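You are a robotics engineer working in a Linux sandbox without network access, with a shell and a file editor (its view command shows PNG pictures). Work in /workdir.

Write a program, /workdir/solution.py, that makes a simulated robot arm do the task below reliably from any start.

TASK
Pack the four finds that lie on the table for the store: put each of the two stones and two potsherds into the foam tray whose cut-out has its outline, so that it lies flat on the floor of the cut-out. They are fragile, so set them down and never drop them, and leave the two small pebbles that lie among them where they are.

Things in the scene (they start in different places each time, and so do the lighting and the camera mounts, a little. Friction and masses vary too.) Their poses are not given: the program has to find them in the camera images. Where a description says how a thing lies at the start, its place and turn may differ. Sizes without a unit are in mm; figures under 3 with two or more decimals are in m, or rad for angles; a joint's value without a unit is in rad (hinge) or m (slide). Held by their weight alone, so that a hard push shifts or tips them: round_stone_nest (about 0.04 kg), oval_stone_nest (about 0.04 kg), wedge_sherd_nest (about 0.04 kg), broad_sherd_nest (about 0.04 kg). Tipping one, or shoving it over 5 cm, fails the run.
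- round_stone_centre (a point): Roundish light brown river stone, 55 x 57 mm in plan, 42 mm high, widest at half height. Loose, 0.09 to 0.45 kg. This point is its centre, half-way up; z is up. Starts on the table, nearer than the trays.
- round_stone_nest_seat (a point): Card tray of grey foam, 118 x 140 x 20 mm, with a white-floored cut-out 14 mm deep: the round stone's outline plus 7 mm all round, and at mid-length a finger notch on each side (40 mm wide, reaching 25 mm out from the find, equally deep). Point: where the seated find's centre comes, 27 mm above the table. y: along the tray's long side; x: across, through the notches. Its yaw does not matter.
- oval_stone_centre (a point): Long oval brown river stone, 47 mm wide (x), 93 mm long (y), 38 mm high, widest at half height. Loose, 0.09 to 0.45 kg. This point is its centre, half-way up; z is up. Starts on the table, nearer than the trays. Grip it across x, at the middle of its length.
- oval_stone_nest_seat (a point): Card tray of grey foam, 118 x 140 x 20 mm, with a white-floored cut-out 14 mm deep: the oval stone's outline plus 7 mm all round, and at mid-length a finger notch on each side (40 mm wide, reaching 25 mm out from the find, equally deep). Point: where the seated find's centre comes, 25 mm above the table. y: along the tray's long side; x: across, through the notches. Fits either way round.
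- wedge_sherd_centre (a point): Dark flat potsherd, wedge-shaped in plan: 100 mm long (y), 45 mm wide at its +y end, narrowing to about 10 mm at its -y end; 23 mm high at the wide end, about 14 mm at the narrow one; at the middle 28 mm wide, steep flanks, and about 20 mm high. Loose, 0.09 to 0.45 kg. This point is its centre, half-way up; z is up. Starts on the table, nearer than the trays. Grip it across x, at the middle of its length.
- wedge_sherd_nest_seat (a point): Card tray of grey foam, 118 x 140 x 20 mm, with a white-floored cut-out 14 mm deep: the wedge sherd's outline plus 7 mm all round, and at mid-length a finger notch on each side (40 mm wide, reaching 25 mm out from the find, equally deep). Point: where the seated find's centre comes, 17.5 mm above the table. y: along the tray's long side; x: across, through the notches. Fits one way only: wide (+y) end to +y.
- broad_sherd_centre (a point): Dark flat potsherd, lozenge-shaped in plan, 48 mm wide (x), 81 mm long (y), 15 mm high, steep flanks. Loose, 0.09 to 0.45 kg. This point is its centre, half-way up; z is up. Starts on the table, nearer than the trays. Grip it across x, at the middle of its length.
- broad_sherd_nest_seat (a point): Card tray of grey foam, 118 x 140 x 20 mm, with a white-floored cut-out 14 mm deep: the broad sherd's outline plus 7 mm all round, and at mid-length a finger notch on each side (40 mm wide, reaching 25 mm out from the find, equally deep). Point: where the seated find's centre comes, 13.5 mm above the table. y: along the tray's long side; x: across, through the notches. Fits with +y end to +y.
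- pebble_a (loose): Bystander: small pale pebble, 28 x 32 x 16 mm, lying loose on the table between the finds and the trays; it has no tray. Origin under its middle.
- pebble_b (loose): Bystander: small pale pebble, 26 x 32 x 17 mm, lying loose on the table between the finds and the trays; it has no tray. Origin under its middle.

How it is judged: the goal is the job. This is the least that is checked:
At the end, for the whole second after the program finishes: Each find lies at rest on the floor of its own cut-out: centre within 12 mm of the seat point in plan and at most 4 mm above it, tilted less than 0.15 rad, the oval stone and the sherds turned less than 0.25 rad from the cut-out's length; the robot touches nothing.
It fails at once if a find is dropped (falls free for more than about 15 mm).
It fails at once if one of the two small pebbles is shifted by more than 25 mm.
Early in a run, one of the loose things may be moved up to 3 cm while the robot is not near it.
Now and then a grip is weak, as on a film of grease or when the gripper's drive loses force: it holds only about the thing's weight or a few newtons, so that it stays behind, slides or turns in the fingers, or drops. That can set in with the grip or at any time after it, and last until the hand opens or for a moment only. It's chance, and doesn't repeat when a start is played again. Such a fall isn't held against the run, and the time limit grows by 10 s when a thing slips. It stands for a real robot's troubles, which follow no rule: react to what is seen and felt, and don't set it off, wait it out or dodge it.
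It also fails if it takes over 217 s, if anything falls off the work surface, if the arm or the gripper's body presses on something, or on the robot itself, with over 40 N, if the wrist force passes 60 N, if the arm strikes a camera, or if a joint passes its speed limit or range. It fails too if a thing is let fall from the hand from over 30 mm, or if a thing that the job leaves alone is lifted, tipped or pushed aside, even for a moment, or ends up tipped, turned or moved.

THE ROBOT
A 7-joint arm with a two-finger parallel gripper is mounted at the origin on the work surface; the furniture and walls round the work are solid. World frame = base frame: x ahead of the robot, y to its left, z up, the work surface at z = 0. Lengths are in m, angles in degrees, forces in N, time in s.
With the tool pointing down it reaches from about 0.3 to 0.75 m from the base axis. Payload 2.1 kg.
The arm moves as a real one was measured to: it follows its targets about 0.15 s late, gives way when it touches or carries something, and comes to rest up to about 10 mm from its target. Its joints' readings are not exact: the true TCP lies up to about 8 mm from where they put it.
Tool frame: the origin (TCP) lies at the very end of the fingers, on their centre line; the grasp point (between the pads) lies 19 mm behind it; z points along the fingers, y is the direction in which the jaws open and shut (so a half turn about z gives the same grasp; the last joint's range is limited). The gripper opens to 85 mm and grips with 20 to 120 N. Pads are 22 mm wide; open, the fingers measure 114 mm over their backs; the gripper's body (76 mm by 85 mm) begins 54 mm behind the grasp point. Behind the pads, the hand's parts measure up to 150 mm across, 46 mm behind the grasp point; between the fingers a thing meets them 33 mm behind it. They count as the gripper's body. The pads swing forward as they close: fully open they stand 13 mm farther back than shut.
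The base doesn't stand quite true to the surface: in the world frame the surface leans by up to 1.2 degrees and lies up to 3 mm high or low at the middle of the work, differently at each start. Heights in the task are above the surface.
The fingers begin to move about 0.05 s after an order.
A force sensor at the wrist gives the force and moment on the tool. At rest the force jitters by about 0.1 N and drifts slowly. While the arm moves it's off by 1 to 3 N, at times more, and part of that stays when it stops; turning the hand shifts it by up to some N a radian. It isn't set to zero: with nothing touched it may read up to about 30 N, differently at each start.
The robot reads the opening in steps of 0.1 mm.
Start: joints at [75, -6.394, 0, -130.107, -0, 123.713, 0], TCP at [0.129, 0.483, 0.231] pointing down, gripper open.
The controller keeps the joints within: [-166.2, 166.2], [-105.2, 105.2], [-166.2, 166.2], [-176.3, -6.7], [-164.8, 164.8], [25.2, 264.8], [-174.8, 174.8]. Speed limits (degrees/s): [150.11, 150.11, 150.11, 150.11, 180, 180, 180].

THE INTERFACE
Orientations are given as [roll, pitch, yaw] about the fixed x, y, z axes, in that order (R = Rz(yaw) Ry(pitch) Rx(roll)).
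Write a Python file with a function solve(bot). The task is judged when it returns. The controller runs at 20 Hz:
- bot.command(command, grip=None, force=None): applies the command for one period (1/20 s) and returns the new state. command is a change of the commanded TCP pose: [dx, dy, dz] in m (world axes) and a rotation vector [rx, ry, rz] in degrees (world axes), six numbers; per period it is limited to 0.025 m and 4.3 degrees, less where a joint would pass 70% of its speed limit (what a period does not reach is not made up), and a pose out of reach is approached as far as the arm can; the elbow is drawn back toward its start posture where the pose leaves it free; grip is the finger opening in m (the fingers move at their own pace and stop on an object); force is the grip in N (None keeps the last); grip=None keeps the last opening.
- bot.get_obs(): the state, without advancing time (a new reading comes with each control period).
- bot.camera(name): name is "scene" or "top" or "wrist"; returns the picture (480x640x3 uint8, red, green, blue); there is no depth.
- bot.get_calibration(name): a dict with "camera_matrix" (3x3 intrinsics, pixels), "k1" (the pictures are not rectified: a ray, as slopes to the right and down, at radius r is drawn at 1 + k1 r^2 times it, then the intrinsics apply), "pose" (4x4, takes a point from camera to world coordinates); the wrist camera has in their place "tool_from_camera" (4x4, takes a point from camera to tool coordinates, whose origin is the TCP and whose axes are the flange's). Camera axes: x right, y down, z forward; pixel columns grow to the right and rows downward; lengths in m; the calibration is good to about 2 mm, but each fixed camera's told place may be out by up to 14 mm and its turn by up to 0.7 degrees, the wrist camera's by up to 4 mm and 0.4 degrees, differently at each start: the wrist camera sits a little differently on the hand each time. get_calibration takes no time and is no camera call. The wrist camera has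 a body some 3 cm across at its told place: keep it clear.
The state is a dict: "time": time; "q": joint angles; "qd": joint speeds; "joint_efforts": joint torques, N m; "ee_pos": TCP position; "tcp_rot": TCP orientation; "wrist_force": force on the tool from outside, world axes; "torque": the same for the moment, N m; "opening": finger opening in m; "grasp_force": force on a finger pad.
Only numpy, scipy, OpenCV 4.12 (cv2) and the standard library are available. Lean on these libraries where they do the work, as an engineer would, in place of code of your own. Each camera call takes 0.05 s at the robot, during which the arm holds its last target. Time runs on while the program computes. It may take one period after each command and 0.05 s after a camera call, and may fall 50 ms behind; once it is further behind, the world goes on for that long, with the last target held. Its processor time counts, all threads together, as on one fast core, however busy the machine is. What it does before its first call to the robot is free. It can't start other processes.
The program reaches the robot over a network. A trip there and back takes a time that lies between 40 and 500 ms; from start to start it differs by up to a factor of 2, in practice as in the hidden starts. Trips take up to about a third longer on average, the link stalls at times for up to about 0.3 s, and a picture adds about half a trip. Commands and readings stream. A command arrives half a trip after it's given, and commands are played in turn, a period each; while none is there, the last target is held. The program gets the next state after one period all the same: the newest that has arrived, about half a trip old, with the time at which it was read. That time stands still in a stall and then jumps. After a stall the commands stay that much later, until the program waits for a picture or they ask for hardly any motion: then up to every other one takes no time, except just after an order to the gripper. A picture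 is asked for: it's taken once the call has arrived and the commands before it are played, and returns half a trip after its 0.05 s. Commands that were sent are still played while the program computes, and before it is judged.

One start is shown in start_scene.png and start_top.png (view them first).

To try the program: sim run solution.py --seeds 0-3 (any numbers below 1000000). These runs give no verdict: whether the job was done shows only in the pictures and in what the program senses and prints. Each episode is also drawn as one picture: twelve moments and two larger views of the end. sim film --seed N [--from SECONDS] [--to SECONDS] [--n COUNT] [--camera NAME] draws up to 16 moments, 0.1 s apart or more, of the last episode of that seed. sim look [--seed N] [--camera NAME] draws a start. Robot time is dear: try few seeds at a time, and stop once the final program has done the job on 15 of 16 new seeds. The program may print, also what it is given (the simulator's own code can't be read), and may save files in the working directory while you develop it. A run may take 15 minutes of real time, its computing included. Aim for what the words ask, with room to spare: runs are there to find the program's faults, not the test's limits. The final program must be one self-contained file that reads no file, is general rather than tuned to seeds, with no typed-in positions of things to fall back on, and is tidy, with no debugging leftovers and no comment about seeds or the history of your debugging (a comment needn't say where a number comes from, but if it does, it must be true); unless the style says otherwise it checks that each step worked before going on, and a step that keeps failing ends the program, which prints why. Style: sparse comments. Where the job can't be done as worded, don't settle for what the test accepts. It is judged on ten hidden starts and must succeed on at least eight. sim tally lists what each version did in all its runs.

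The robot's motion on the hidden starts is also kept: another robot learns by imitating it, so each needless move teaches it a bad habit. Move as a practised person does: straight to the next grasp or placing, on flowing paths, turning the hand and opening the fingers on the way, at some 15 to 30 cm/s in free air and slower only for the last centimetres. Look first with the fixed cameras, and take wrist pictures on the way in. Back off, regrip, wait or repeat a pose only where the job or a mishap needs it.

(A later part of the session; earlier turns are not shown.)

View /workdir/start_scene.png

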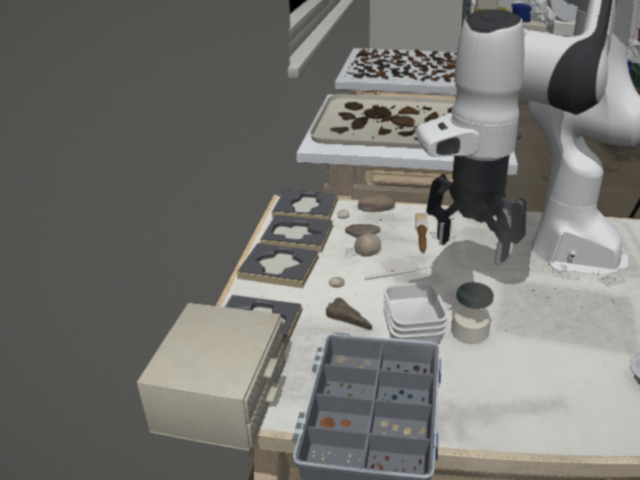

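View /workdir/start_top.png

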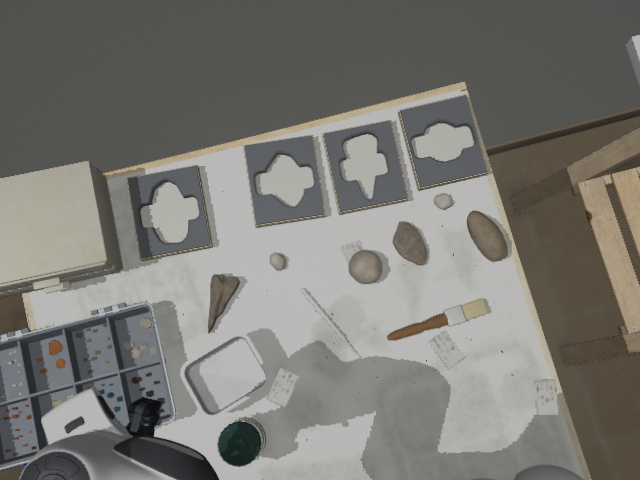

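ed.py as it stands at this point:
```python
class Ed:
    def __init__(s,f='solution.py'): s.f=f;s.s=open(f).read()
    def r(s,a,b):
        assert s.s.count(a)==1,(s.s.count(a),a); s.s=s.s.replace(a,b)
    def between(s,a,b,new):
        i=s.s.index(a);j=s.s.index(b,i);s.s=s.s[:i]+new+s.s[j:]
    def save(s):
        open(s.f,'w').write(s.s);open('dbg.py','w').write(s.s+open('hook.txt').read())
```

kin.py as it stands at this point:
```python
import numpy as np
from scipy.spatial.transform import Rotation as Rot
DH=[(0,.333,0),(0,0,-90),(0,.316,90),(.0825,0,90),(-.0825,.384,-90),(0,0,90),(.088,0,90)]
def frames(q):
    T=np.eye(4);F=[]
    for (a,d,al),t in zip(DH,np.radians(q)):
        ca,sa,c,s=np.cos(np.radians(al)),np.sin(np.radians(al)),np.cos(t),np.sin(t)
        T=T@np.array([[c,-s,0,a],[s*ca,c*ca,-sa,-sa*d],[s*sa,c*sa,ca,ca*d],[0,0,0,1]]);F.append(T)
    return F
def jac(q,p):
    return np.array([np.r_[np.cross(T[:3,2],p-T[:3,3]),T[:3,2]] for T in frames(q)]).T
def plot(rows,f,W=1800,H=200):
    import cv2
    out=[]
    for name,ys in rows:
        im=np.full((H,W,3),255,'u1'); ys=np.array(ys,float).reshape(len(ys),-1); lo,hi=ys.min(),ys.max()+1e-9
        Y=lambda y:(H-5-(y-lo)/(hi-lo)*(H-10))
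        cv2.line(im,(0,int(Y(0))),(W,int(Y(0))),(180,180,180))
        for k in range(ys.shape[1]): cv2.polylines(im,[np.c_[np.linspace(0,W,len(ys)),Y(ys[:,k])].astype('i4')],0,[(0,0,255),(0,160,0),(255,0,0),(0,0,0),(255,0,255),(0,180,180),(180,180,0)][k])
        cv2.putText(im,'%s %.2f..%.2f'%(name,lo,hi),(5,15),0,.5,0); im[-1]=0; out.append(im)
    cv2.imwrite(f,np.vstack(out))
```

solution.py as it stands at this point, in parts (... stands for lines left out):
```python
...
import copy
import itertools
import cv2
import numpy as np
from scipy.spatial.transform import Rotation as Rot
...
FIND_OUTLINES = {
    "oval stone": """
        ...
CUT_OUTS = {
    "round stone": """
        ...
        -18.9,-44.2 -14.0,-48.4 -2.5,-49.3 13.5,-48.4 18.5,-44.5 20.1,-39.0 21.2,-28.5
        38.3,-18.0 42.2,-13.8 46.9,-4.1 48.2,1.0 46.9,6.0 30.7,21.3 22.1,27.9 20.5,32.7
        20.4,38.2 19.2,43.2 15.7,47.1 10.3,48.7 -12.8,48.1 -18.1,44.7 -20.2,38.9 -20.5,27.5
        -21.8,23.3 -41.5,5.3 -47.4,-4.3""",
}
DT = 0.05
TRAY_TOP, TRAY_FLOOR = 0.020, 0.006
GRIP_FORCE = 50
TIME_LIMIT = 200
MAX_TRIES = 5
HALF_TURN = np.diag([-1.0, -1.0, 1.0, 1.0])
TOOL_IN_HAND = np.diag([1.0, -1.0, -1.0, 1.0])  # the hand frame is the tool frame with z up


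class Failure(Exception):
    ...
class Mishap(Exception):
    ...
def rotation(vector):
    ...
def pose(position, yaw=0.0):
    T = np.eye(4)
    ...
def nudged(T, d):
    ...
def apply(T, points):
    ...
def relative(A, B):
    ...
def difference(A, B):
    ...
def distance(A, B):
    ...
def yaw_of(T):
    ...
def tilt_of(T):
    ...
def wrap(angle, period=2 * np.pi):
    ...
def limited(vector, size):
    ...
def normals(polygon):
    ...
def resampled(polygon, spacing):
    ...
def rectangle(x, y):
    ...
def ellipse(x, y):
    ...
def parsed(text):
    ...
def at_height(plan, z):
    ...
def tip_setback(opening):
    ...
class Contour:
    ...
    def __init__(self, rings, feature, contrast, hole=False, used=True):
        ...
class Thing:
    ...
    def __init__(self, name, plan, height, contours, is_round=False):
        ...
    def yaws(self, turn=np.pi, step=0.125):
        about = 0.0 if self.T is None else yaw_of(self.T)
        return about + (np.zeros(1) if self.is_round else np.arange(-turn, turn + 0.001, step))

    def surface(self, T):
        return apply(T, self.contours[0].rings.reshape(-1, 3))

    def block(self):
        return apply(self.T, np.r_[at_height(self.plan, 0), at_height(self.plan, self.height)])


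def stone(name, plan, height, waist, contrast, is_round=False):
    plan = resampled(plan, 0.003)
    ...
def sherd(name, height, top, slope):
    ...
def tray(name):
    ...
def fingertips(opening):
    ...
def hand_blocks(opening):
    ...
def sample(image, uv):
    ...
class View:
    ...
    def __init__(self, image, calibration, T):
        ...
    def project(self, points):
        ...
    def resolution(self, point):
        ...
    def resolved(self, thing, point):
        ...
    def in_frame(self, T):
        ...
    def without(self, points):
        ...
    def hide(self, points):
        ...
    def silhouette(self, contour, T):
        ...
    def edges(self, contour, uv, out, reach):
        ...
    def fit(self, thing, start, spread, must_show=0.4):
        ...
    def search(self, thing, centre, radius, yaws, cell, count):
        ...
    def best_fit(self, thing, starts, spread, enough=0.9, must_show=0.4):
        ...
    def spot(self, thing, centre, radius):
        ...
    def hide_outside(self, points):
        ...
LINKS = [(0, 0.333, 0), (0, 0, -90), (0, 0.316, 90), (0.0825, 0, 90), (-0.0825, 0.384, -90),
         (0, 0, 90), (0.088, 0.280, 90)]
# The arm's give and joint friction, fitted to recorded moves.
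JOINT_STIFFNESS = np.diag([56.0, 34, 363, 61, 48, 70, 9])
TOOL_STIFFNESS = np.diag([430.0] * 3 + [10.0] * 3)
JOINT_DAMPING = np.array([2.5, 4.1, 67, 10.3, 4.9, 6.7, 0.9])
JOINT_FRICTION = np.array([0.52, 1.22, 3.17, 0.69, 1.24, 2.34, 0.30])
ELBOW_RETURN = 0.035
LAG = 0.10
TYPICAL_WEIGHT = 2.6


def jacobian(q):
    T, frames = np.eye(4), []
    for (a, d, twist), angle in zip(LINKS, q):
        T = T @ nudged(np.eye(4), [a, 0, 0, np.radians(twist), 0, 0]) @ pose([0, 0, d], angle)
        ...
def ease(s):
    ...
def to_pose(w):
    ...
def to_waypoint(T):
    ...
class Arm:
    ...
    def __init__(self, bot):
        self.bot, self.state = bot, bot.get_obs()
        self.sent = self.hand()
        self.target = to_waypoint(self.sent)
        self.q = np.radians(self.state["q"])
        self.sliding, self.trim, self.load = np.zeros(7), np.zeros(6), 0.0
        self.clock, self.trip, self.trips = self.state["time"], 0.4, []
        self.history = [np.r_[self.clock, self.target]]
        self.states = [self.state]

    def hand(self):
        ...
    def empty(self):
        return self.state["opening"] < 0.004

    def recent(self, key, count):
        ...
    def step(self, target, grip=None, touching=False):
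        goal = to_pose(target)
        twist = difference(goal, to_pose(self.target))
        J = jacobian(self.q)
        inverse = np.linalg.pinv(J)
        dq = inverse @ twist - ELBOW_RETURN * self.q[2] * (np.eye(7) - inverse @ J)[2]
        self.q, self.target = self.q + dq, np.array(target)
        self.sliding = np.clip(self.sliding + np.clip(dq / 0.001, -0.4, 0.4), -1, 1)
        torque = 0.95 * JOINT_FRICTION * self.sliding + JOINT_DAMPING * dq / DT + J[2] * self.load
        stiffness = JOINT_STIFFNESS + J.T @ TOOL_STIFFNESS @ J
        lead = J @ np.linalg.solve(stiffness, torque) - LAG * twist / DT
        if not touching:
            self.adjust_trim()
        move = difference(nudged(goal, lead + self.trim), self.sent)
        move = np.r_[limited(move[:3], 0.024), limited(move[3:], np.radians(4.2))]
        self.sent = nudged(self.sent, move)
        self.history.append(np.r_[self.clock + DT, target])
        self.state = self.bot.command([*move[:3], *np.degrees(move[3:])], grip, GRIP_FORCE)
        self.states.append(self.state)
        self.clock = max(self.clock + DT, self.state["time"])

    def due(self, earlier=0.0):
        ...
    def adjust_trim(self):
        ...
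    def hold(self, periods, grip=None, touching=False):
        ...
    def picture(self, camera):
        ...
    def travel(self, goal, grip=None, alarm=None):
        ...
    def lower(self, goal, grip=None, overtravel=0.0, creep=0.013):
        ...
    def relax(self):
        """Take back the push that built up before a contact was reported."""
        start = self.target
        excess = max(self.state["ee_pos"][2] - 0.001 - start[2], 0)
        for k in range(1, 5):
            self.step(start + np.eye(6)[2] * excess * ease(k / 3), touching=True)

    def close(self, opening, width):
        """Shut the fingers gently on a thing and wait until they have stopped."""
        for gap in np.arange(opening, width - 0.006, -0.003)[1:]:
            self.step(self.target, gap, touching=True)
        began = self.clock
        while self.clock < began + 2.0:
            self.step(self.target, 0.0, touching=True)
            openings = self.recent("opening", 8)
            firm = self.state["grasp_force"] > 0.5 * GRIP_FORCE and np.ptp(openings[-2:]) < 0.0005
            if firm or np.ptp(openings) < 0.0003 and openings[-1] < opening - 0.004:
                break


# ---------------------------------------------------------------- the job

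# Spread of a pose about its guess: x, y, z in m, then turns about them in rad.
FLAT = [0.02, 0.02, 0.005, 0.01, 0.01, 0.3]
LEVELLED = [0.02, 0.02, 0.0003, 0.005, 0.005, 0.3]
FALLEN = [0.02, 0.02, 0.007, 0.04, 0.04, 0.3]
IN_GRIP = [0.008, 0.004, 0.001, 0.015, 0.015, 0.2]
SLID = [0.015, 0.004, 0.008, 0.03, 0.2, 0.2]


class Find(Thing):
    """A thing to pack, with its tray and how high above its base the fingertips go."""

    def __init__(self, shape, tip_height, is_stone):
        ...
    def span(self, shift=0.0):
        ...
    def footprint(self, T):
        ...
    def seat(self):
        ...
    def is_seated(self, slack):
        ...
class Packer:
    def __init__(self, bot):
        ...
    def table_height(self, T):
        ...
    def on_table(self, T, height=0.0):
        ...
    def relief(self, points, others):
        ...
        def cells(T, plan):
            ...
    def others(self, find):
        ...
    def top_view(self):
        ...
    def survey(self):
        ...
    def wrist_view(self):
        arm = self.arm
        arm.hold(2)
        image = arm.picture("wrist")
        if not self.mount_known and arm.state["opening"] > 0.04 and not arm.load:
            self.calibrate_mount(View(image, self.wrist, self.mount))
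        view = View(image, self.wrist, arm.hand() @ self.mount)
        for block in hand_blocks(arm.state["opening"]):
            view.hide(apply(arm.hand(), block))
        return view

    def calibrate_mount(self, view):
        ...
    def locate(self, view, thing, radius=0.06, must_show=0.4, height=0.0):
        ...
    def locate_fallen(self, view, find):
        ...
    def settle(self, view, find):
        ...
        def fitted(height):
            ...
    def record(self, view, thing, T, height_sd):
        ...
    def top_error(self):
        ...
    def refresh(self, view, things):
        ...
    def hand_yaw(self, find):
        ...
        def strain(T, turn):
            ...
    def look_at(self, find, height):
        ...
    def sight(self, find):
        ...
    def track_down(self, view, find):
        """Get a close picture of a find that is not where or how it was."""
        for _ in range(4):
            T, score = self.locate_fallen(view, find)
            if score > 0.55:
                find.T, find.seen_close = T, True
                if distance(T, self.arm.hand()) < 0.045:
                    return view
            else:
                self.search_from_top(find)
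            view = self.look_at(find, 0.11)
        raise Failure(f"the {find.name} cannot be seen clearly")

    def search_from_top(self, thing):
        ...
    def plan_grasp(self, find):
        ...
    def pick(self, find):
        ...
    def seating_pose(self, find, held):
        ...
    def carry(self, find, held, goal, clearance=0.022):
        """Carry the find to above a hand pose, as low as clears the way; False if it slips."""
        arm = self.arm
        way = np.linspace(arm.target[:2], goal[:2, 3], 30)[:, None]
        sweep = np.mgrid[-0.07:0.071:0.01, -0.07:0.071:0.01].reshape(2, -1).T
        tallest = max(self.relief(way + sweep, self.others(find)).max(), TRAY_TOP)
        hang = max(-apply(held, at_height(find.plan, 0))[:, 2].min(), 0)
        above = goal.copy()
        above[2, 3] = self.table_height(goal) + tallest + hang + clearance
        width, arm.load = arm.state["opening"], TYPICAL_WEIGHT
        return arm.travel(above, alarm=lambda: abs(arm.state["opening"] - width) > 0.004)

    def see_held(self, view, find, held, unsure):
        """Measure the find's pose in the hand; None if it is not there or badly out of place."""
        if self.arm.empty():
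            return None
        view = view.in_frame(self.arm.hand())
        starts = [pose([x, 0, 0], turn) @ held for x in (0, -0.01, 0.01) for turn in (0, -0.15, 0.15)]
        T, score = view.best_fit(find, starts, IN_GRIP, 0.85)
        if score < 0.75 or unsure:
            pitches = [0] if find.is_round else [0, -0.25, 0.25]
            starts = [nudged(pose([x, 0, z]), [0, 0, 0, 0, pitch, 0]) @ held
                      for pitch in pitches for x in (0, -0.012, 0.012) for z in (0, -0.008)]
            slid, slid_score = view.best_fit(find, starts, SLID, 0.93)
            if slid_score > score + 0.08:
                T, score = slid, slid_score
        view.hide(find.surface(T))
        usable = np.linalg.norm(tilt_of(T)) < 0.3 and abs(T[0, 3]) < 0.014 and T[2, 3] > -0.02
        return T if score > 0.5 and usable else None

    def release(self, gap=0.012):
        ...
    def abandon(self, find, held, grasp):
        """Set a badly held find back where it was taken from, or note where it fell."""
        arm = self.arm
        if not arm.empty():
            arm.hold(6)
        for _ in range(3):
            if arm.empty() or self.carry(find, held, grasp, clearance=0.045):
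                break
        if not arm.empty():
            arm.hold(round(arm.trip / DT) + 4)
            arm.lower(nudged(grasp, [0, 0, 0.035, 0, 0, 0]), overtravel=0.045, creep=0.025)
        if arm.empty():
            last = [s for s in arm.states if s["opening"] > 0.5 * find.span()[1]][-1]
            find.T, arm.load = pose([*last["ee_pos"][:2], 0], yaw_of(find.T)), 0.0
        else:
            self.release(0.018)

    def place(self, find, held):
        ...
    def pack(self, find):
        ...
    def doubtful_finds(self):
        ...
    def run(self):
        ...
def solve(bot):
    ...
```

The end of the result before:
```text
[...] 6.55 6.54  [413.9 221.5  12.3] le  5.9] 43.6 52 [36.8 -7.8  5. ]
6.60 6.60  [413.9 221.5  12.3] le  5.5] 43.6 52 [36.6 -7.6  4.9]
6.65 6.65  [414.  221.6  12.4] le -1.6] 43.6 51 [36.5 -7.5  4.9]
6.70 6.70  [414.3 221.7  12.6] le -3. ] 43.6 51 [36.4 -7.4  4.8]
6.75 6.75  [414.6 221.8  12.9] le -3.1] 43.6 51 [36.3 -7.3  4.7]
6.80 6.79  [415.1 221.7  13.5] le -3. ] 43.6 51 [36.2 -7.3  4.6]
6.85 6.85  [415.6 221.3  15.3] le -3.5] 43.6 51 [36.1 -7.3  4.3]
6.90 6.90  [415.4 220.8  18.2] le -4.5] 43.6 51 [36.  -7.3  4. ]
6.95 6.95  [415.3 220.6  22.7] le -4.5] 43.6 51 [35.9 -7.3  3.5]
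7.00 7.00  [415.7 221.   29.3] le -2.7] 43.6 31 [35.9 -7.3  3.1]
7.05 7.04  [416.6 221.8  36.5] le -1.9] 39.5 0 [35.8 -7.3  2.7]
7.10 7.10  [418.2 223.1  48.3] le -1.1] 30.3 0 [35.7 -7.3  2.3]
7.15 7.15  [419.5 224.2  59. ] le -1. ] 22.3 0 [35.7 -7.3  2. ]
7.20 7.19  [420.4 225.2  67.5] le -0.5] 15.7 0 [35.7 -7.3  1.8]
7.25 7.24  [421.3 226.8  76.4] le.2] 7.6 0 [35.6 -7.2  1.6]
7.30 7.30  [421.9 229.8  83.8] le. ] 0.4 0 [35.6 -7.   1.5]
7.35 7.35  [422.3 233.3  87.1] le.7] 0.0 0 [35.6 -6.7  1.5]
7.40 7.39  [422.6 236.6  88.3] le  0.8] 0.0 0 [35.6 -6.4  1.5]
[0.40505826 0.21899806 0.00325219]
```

```bash
cd /workdir; python3 - <<'E'
from ed import *
e=Ed()
e.r("ELBOW_RETURN = 0.035\nLAG = 0.10\n","JOINT_INERTIA, TOOL_MASS = 0.09, 3.3\nELBOW_RETURN = 0.035\nLAG = 0.05\n")
e.r("self.sliding, self.trim, self.load = np.zeros(7), np.zeros(6), 0.0","self.qd, self.qdd, self.sliding = np.zeros((3, 7))\n        self.trim, self.load, self.squeeze = np.zeros(6), 0.0, 0.0")
e.r('''        torque = 0.95 * JOINT_FRICTION * self.sliding + JOINT_DAMPING * dq / DT + J[2] * self.load
''','''        self.qdd += 0.7 * ((dq / DT - self.qd) / DT - self.qdd)
        self.qd = dq / DT
        torque = (0.95 * JOINT_FRICTION * self.sliding + JOINT_DAMPING * self.qd + J[2] * self.load
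                  + 0.7 * (JOINT_INERTIA * self.qdd + TOOL_MASS * J[:3].T @ J[:3] @ self.qdd))
''')
e.save()
E
cat > t15.py <<'E'
import solution as S,numpy as np,re
from kin import frames
from scipy.spatial.transform import Rotation as Rot
np.set_printoptions(precision=1,suppress=True,linewidth=170)
src=open('solution.py').read()
def fk(q):
    T=frames(np.degrees(q))[-1].copy();T[:3,3]+=.28*T[:3,2];return T@S.TOOL_IN_HAND
class Bot:
    def __init__(s):
        s.q=np.radians([75,-6.394,0,-130.107,0,123.713,0]);s.qc=s.q.copy();s.v=s.q*0;s.T=fk(s.q);s.t=0;s.H=[s.st()]*8;s.cm=[]
    def st(s):
        T=fk(s.q)@S.TOOL_IN_HAND;return dict(time=s.t,q=np.degrees(s.q),ee_pos=T[:3,3],tcp_rot=Rot.from_matrix(T[:3,:3]).as_euler('xyz',degrees=True),opening=.08,wrist_force=np.zeros(3),grasp_force=0)
    def get_obs(s): return s.H[-8]|{'time':s.t}
    def command(s,c,g=None,f=None):
        s.cm.append(c[:3]);s.T=S.nudged(s.T,np.r_[c[:3],np.radians(c[3:])]);q0=s.qc
        for it in range(2):
            J=S.jacobian(s.qc);Ji=np.linalg.pinv(J);s.qc=s.qc+Ji@S.difference(s.T,fk(s.qc))-(it==0)*.035*s.qc[2]*(np.eye(7)-Ji@J)[2]
        J=S.jacobian(s.q);K=S.JOINT_STIFFNESS+J.T@S.TOOL_STIFFNESS@J;dt=.025;M=(3.33*J[:3].T@J[:3]+.094*np.eye(7))/dt;A=np.diag(S.JOINT_DAMPING)+J.T@np.diag([1.8]*3+[1.06]*3)@J+K*dt+M
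        for k in (.5,1):
            b=K@(q0+(s.qc-q0)*k-s.q)+M@s.v
            for it in range(8):
                for j in range(7):
                    r=b[j]-A[j]@s.v+A[j,j]*s.v[j];s.v[j]=np.sign(r)*max(abs(r)-S.JOINT_FRICTION[j],0)/A[j,j]
            s.q=s.q+s.v*dt
        s.t+=.05;s.H.append(s.st());return s.get_obs()
for lag,m,h in [(.1,0,2),(.1,0,4),(.05,.7,2),(.05,.7,3),(.05,.4,3),(.05,1,3),(.1,.5,3),(.08,.7,3),(.0,1,2),(.0,1,3)]:
    g={};exec(src.replace('LAG = 0.05','LAG = %f'%lag).replace('0.7 * (JOINT_I','%f * (JOINT_I'%m),g);b=Bot();a=g['Arm'](b);out=[];err=[]
    for p in [(.4,.3,.09),(.55,.35,.05),(.42,.1,.09),(.6,.05,.06),(.6,.05,.05),(.45,0,.09),(.5,.4,.05),(.55,.25,.21),(.58,.2,.11)]:
        a.travel(S.pose(p,.25));a.hold(h)
        b.command([0]*6);b.command([0]*6) if 0 else 0;p0=b.H[-1]['ee_pos']
        for i in range(10): b.command([0]*6)
        out.append(np.linalg.norm(b.H[-1]['ee_pos']-p0)*1e3);a.state=b.get_obs();a.clock=b.t;a.history.append(np.r_[b.t,a.target])
        if p[2]<.1: a.lower(S.pose([p[0]+.003,p[1]-.003,.01],.25),.08);a.hold(6,touching=True);err.append(np.linalg.norm(b.H[-1]['ee_pos']-a.target[:3])*1e3)
    print(lag,m,h,np.array(out),np.array(err),'cmd jerk %.2f'%(1e3*np.abs(np.diff(b.cm,axis=0)).mean()))
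E
python3 t15.py
```

```text
0.1 0 2 [1.6 0.6 1.5 0.1 2.2 0.6 0.6 1.9 0.8] [0.9 0.8 0.9 1.2 1.3 0.6 1. ] cmd jerk 0.36
0.1 0 4 [0.8 0.8 1.5 0.5 0.2 0.8 1.  0.5 0.2] [0.9 0.9 1.  0.9 1.3 0.5 0.9] cmd jerk 0.36
0.05 0.7 2 [1.3 0.3 1.8 0.2 0.8 0.2 1.3 0.8 0.1] [1.  0.6 1.1 1.1 0.7 0.8 0.9] cmd jerk 0.36
0.05 0.7 3 [0.9 0.2 1.7 0.1 0.4 0.2 1.4 0.8 0.1] [1.1 0.6 1.1 1.1 0.7 0.8 0.9] cmd jerk 0.35
0.05 0.4 3 [0.9 0.4 1.4 0.2 0.2 0.4 1.2 0.8 0.2] [1.  0.5 0.9 0.9 0.5 0.5 0.8] cmd jerk 0.35
0.05 1 3 [0.9 0.6 1.9 0.4 0.6 0.2 1.6 0.7 0.1] [1.2 0.8 1.3 1.3 1.  1.  1. ] cmd jerk 0.36
0.1 0.5 3 [1.2 0.3 2.  0.2 1.1 0.2 1.2 1.2 0.3] [1.1 0.7 1.2 1.2 0.5 0.7 0.9] cmd jerk 0.34
0.08 0.7 3 [1.1 0.4 2.  0.1 0.9 0.2 1.4 1.  0.2] [1.2 0.7 1.2 1.2 0.6 0.8 0.9] cmd jerk 0.34
0.0 1 2 [1.  0.2 1.3 0.5 0.1 0.  1.4 0.2 0.3] [0.7 0.7 0.6 0.8 0.9 0.3 0.9] cmd jerk 0.41
0.0 1 3 [0.6 0.2 1.2 0.6 0.4 0.1 1.6 0.5 0.2] [0.8 0.7 0.5 0.8 0.9 0.2 0.9] cmd jerk 0.40
```

```bash
cd /workdir; python3 - <<'E'
from ed import *
e=Ed()
e.r("0.7 * (JOINT_I","0.5 * (JOINT_I")
e.r("        arm.hold(2)\n        image","        arm.hold(3)\n        image")
e.r("GRIP_FORCE = 50","GRIP_FORCE = 40")
e.r('''        return self.state["opening"] < 0.004
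''','''        return self.state["opening"] < self.squeeze + 0.001 and self.state["grasp_force"] < 1
''')
e.between("    def close(self, opening","# ------",'''    def close(self, opening, width):
        """Shut the fingers gently on a thing, but not so far that they could flick it away."""
        for gap in np.arange(opening, width - 0.006, -0.003)[1:]:
            self.step(self.target, gap, touching=True)
        began = self.clock
        while self.clock < began + 2.0:
            self.step(self.target, 0.0, touching=True)
            openings = self.recent("opening", 8)
            firm = self.state["grasp_force"] > 0.5 * GRIP_FORCE and np.ptp(openings[-2:]) < 0.0005
            if firm or np.ptp(openings) < 0.0003 and openings[-1] < opening - 0.004:
                break
        self.squeeze = max(self.state["opening"] - 0.006, 0.0)
        self.step(self.target, self.squeeze, touching=True)


''')
e.r('- width) > 0.004)','- width) > 0.003)')
e.r('''        if not arm.empty():
            arm.hold(6)
''','''        arm.hold(3)
        if not arm.empty():
            arm.squeeze = max(arm.state["opening"] - 0.006, 0.0)
            arm.hold(round(arm.trip / DT) + 4, arm.squeeze)
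''')
e.r('''s["opening"] > 0.5 * find.span()[1]][-1]''','''s["grasp_force"] > 1][-1]''')
e.r('''        if score < 0.75 or unsure:''','''        if unsure or score < (0.55 if find.is_round else 0.75):''')
e.r('''            if slid_score > score + 0.08:
''','''            risen = slid[2, 3] > held[2, 3] + 0.004 and find.lies_level
            if slid_score > score + 0.08 and not risen:
''')
e.r("IN_GRIP = [0.008, 0.004,","IN_GRIP = [0.008, 0.002,")
e.r('''            T, score = self.locate_fallen(view, find)
            if score > 0.55:
''','''            T, score = self.locate_fallen(view, find)
            if score < 0.8 and not find.is_stone:
                if self.locate_fallen(view, find.mirrored())[1] > max(score + 0.12, 0.65):
                    raise Failure(f"the {find.name} fell upside down, and the hand cannot turn it over")
            if score > 0.55:
''')
e.r('''    def block(self):''','''    def mirrored(self):
        contours = [Contour(c.rings * [1, -1, 1], c.feature, c.contrast) for c in self.contours]
        other = Thing(self.name, self.plan * [1, -1], self.height, contours)
        other.T = self.T
        return other

    def block(self):''')
e.save()
E
cat > t16.py <<'E'
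from solution import *
import pickle,glob
for f in glob.glob('d/r_19*'):
    L=pickle.load(open(f,'rb'))
    for p in L['pics']:
        fs=[x for x in p['fits'] if 'sherd' in x[0] and 'tray' not in x[0]]
        if p['cam']!='wrist' or p['st']['grasp_force']>1 or not fs or p['st']['ee_pos'][2]>.15: continue
        n,T,s,C,_=fs[0];v=View(p['im'],L['cal']['wrist'],C);th=sherd(n,*((.023,.019,.09) if 'wedge' in n else (.015,.0135,0)));th.T=T
        class P:
            on_table=lambda s,T,z:pose([*T[:2,3],z+.002],yaw_of(T))
        print(f,n,'%.1f %.2f %.2f'%(p['st']['time'],Packer.locate_fallen(P(),v,th)[1],Packer.locate_fallen(P(),v,th.mirrored())[1]))
E
python3 t16.py; sim run dbg.py --seeds 50-53
```

```text
d/r_19465633.pkl broad sherd 40.5 0.96 0.64
d/r_19465633.pkl broad sherd 46.0 0.94 0.62
d/r_19465633.pkl broad sherd 47.4 0.93 0.61
d/r_19465633.pkl wedge sherd 57.0 0.85 0.62
d/r_19465633.pkl wedge sherd 62.3 0.92 0.64
d/r_19465633.pkl wedge sherd 63.7 0.87 0.61
d/r_19390477.pkl wedge sherd 30.8 0.87 0.63
d/r_19390477.pkl wedge sherd 36.3 0.80 0.62
d/r_19390477.pkl broad sherd 38.4 0.96 0.66
d/r_19477124.pkl broad sherd 34.8 0.89 0.63
d/r_19477124.pkl broad sherd 39.3 0.89 0.63
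d/r_19477124.pkl broad sherd 45.1 0.90 0.58
d/r_19477124.pkl broad sherd 46.7 0.87 0.63
d/r_19477124.pkl broad sherd 51.5 0.84 0.58
d/r_19477124.pkl wedge sherd 61.1 0.79 0.58
d/r_19477124.pkl wedge sherd 66.6 0.45 0.67
d/r_19477124.pkl wedge sherd 71.5 0.56 0.77
seed 50: ran (45.6 s, 1.82 s of it while the program computed)
  peaks (forces smoothed over 0.04 s; joint_speed as a share of its limit): {'wrist_N': 9.34, 'joint_speed': 0.37}
  printed:
    0.5 survey trip 0.40 [0.9, 0.89, 0.89, 0.86, 0.87, 0.85, 0.84, 0.88, 0.88, 0.59]
    4.7 mount True [ 1.7 -1.  -2.1]
    4.7 see oval stone 0.89 z 2.1 1.7 off [22.2 11. ]
    7.1   grip 43.9 41 [0.3 0.2 0.7]
    9.8   held [0.93] (array([-1.1,  0.6, -0.4]), array([-0. ,  0. , -0.2]))
    9.8 see oval stone tray 0.89 z 3.1 2.9 off [-0.7  4. ]
    11.3   down True [ 0.3 -2.6  1.8] [ 0.1  0.  -0.2]
    15.0 see round stone 0.93 z -3.7 -0.7 off [ 2.9 -5.6]
    17.2   grip 53.2 42 [ 0.6 -1.1 -1.1]
    19.9   held [0.92] (array([ 2.5,  1.1, -0.6]), array([-0.,  0.,  0.]))
    19.9 see round stone tray 0.90 z 0.2 0.7 off [ 1.3 -0.9]
    21.4   down True [-0.9 -2.   0.5] [ 0.2  0.  -0.4]
    24.1 see broad sherd 0.94 z 0.4 1.0 off [-2.   2.8]
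    26.4   grip 45.4 41 [ 0.4  2.9 -1.7]
    29.2   held [0.9] (array([-1.1,  0.4, -0.3]), array([-0.1,  0.1,  0.6]))
    29.2 see broad sherd tray 0.91 z -2.0 -1.5 off [ 0.4 -2.4]
    31.2   down True [-1.3  0.  -0.9] [-0. -0. -0.]
    34.2 see wedge sherd 0.92 z -7.6 -4.7 off [ 3.6 -6.9]
    36.4   grip 29.8 38 [-0.6 -1.4 -2. ]
    38.8   held [0.82] (array([ 1.2,  0.4, -0. ]), array([ 0.1, -0. , -0.3]))
    38.8 see wedge sherd tray 0.94 z -3.4 -3.6 off [ 2.8 -5.7]
    40.5   down True [-0.9 -3.8 -1. ] [-0.  -0.1 -0.3]
    43.8 seated round stone True [-1.4 -3.3] yaw -16.8
    43.8 seated oval stone True [ 0.1 -4.5] yaw 1.0
    43.8 seated wedge sherd True [-1.9 -3.7] yaw 0.3
    43.8 seated broad sherd True [-1.3  1. ] yaw 0.5
    All four finds are seated.
    d/r_19806100.pkl
seed 51: ran (40.89 s, 1.18 s of it while the program computed)
  peaks (forces smoothed over 0.04 s; joint_speed as a share of its limit): {'wrist_N': 12.06, 'joint_speed': 0.42}
  printed:
    0.5 survey trip 0.40 [0.85, 0.92, 0.86, 0.98, 0.95, 0.96, 0.89, 0.91, 0.9, 0.81]
    4.2 mount True [2.7 1.9 1.4]
    4.2 see oval stone 0.94 z 0.3 0.2 off [12.2 -8.5]
    6.2   grip 44.0 41 [0.1 0.4 0.8]
    8.3   held [0.86] (array([0.1, 0.6, 0.3]), array([-0. , -0.3,  0.6]))
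    8.3 see oval stone tray 0.86 z 1.4 1.2 off [-2.7  1.6]
    9.5   down True [ 0.1 -0.4  2.6] [-0.2 -0.   0.1]
    12.1 see round stone 0.84 z 0.7 0.8 off [ 2.9 -5.5]
    14.2   grip 51.5 42 [ 1.3 -0.5 -2.2]
    17.5   held [0.74] (array([ 0.2,  0.5, -0.2]), array([-0. ,  0. , -8.6]))
    17.5 see round stone tray 0.90 z -2.3 -1.7 off [-1.7  3.7]
    19.1   down True [-0.2 -1.1  1.3] [-0.  -0.1  0. ]
    21.6 see wedge sherd 0.86 z -4.7 -2.0 off [-0.1  0.9]
    23.7   grip 30.3 38 [-0.7  0.8 -3.1]
    25.8   held [0.86] (array([ 0.6,  0.3, -0.1]), array([ 0.2, -0. ,  0.2]))
    25.8 see wedge sherd tray 0.89 z 0.4 -0.3 off [-2.5  0.7]
    27.1   down True [-1.7 -0.5  1.2] [-0.2 -0.2  0.3]
    30.6 see broad sherd 0.95 z -0.3 1.1 off [ 0.4 -5.4]
    32.6   grip 44.8 42 [ 0.8 -1.8 -0.9]
    34.8   held [0.96] (array([1.4, 0.3, 0.4]), array([-0.1, -0.2, -3.1]))
    34.8 see broad sherd tray 0.92 z 4.0 3.3 off [-0.6 -3.5]
    36.1   down True [-0.6 -0.6  0.8] [-0.3 -0.1 -0.3]
    39.2 seated round stone True [-0.1 -6.9] yaw 157.0
    39.2 seated oval stone True [0.3 1.1] yaw -2.2
    39.2 seated wedge sherd True [-2.2 -0.9] yaw 0.5
    39.2 seated broad sherd True [-0.8 -3.2] yaw -0.7
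    All four finds are seated.
    d/r_19790944.pkl
seed 52: ran (40.7 s, 1.46 s of it while the program computed)
  peaks (forces smoothed over 0.04 s; joint_speed as a share of its limit): {'wrist_N': 9.56, 'joint_speed': 0.43}
  printed:
    0.4 survey trip 0.40 [0.93, 0.93, 0.91, 0.98, 0.97, 0.97, 0.98, 0.98, 0.87, 0.8]
    4.7 mount True [-1.2  1.2  1.4]
    4.7 see round stone 0.95 z -1.2 -1.0 off [ 5.6 12.9]
    7.0   grip 51.5 43 [ 0.6 -0.1  0.3]
    9.3   held [0.77] (array([-0.2, -0.5,  0.6]), array([ 0. , -0. , -8.6]))
    9.3 see round stone tray 0.94 z -0.1 -0.2 off [-2.6  2. ]
    10.6   down True [-0.3 -0.8  3.5] [-0.2 -0.1  0. ]
    13.5 see oval stone 0.95 z 0.6 -0.0 off [ 0.  -3.2]
    15.5   grip 44.0 41 [ 0.3 -1.1 -2. ]
    17.6   held [0.91] (array([0.4, 0.7, 0.4]), array([-0.1, -0.3,  0.6]))
    17.6 see oval stone tray 0.95 z -0.3 -0.2 off [-1.4  1. ]
    19.0   down True [-0.3 -1.4  1.5] [-0.1  0.  -0.3]
    22.0 see wedge sherd 0.88 z -2.9 -1.1 off [-0.1  1.2]
    23.9   grip 31.0 38 [-0.5  0.9 -1.6]
    26.1   held [0.94] (array([-0.3,  0.5, -0.1]), array([0.2, 0. , 0.3]))
    26.1 see wedge sherd tray 0.95 z 1.4 0.7 off [ 0.5 -1.7]
    27.5   down True [-0.6 -1.5 -0.3] [0.1 0.  0.2]
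    30.1 see broad sherd 0.96 z -0.4 -0.0 off [-0.8  4.2]
    32.1   grip 45.2 42 [-0.2  3.2 -1.1]
    34.4   held [0.87] (array([-0.4,  0.4,  0.8]), array([-0. , -0.4, -0.3]))
    34.4 see broad sherd tray 0.94 z 2.8 2.1 off [-2.2  0.8]
    36.0   down True [-1.3 -0.4  0.4] [0.2 0.1 0.1]
    39.1 seated round stone True [-1.4 -1.2] yaw -19.2
    39.1 seated oval stone True [-0.5 -0.7] yaw -3.4
    39.1 seated wedge sherd True [-0.5 -3.2] yaw 0.1
    39.1 seated broad sherd True [-1.7 -1.5] yaw 1.1
    All four finds are seated.
    d/r_19799057.pkl
seed 53: ran (40.38 s, 1.34 s of it while the program computed)
  peaks (forces smoothed over 0.04 s; joint_speed as a share of its limit): {'wrist_N': 17.93, 'joint_speed': 0.42}
  printed:
    0.3 survey trip 0.40 [0.88, 0.9, 0.92, 0.93, 0.95, 0.97, 0.95, 0.98, 0.83, 0.63]
    3.7 mount True [2.4 1.3 0.4]
    3.7 see oval stone 0.91 z 5.8 4.9 off [10.1 14.1]
    5.9   grip 44.0 41 [ 0.5 -0.2  0.1]
    8.2   held [0.91] (array([-0.9,  0.5,  0.2]), array([-0. , -0.3,  0.9]))
    8.2 see oval stone tray 0.93 z 3.2 3.4 off [-0.1 -1.7]
    9.6   down True [-0.5 -1.3  1.1] [-0.1 -0.   0.2]
    13.7 see round stone 0.79 z 2.5 2.8 off [ -2.4 -10.4]
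    15.9   grip 52.3 42 [ 0.5 -0.4 -0.6]
    18.0   held [0.67] (array([-0.3, -0.7,  0.3]), array([ 0. , -0. , -8.6]))
    18.0 see round stone tray 0.90 z 3.2 3.0 off [-2.6 -8. ]
    19.7   down True [-1.4 -2.  -0.8] [-0.1 -0.1 -0.1]
    22.4 see wedge sherd 0.71 z 3.0 3.3 off [1.3 1.1]
    24.3   grip 30.7 38 [ 0.2  1.1 -2.7]
    26.4   held [0.82] (array([ 0.5,  0.2, -0.1]), array([ 0.1, -0. ,  0.1]))
    26.4 see wedge sherd tray 0.94 z 3.4 3.3 off [-25.8 -12.2]
    28.1   down True [-2.5 -1.4 -0.7] [0.3 0.1 0. ]
    30.5 see broad sherd 0.81 z 2.1 3.2 off [0.5 1.4]
    32.5   grip 45.1 43 [ 0.8 -1.1 -1.8]
    34.8   held [0.89] (array([ 0. ,  0.7, -0.1]), array([-0. ,  0.1, -6.7]))
    34.8 see broad sherd tray 0.92 z 2.4 3.0 off [ 0.2 -0.9]
    36.3   down True [-1.  -1.  -0.6] [ 0.3  0.1 -0.1]
    38.7 seated round stone True [ 0.3 -1. ] yaw 159.8
    38.7 seated oval stone True [ 2.1 -5.9] yaw -3.6
    38.7 seated wedge sherd True [-2.6 -1.1] yaw 0.5
    38.7 seated broad sherd True [-2.4 -4.8] yaw -1.2
    All four finds are seated.
    d/r_19805400.pkl
seed 50 drawn, picture: /workdir/pics/film_19_50.png
seed 51 drawn, picture: /workdir/pics/film_19_51.png
seed 52 drawn, picture: /workdir/pics/film_19_52.png
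seed 53 drawn, picture: /workdir/pics/film_19_53.png
4 run
```

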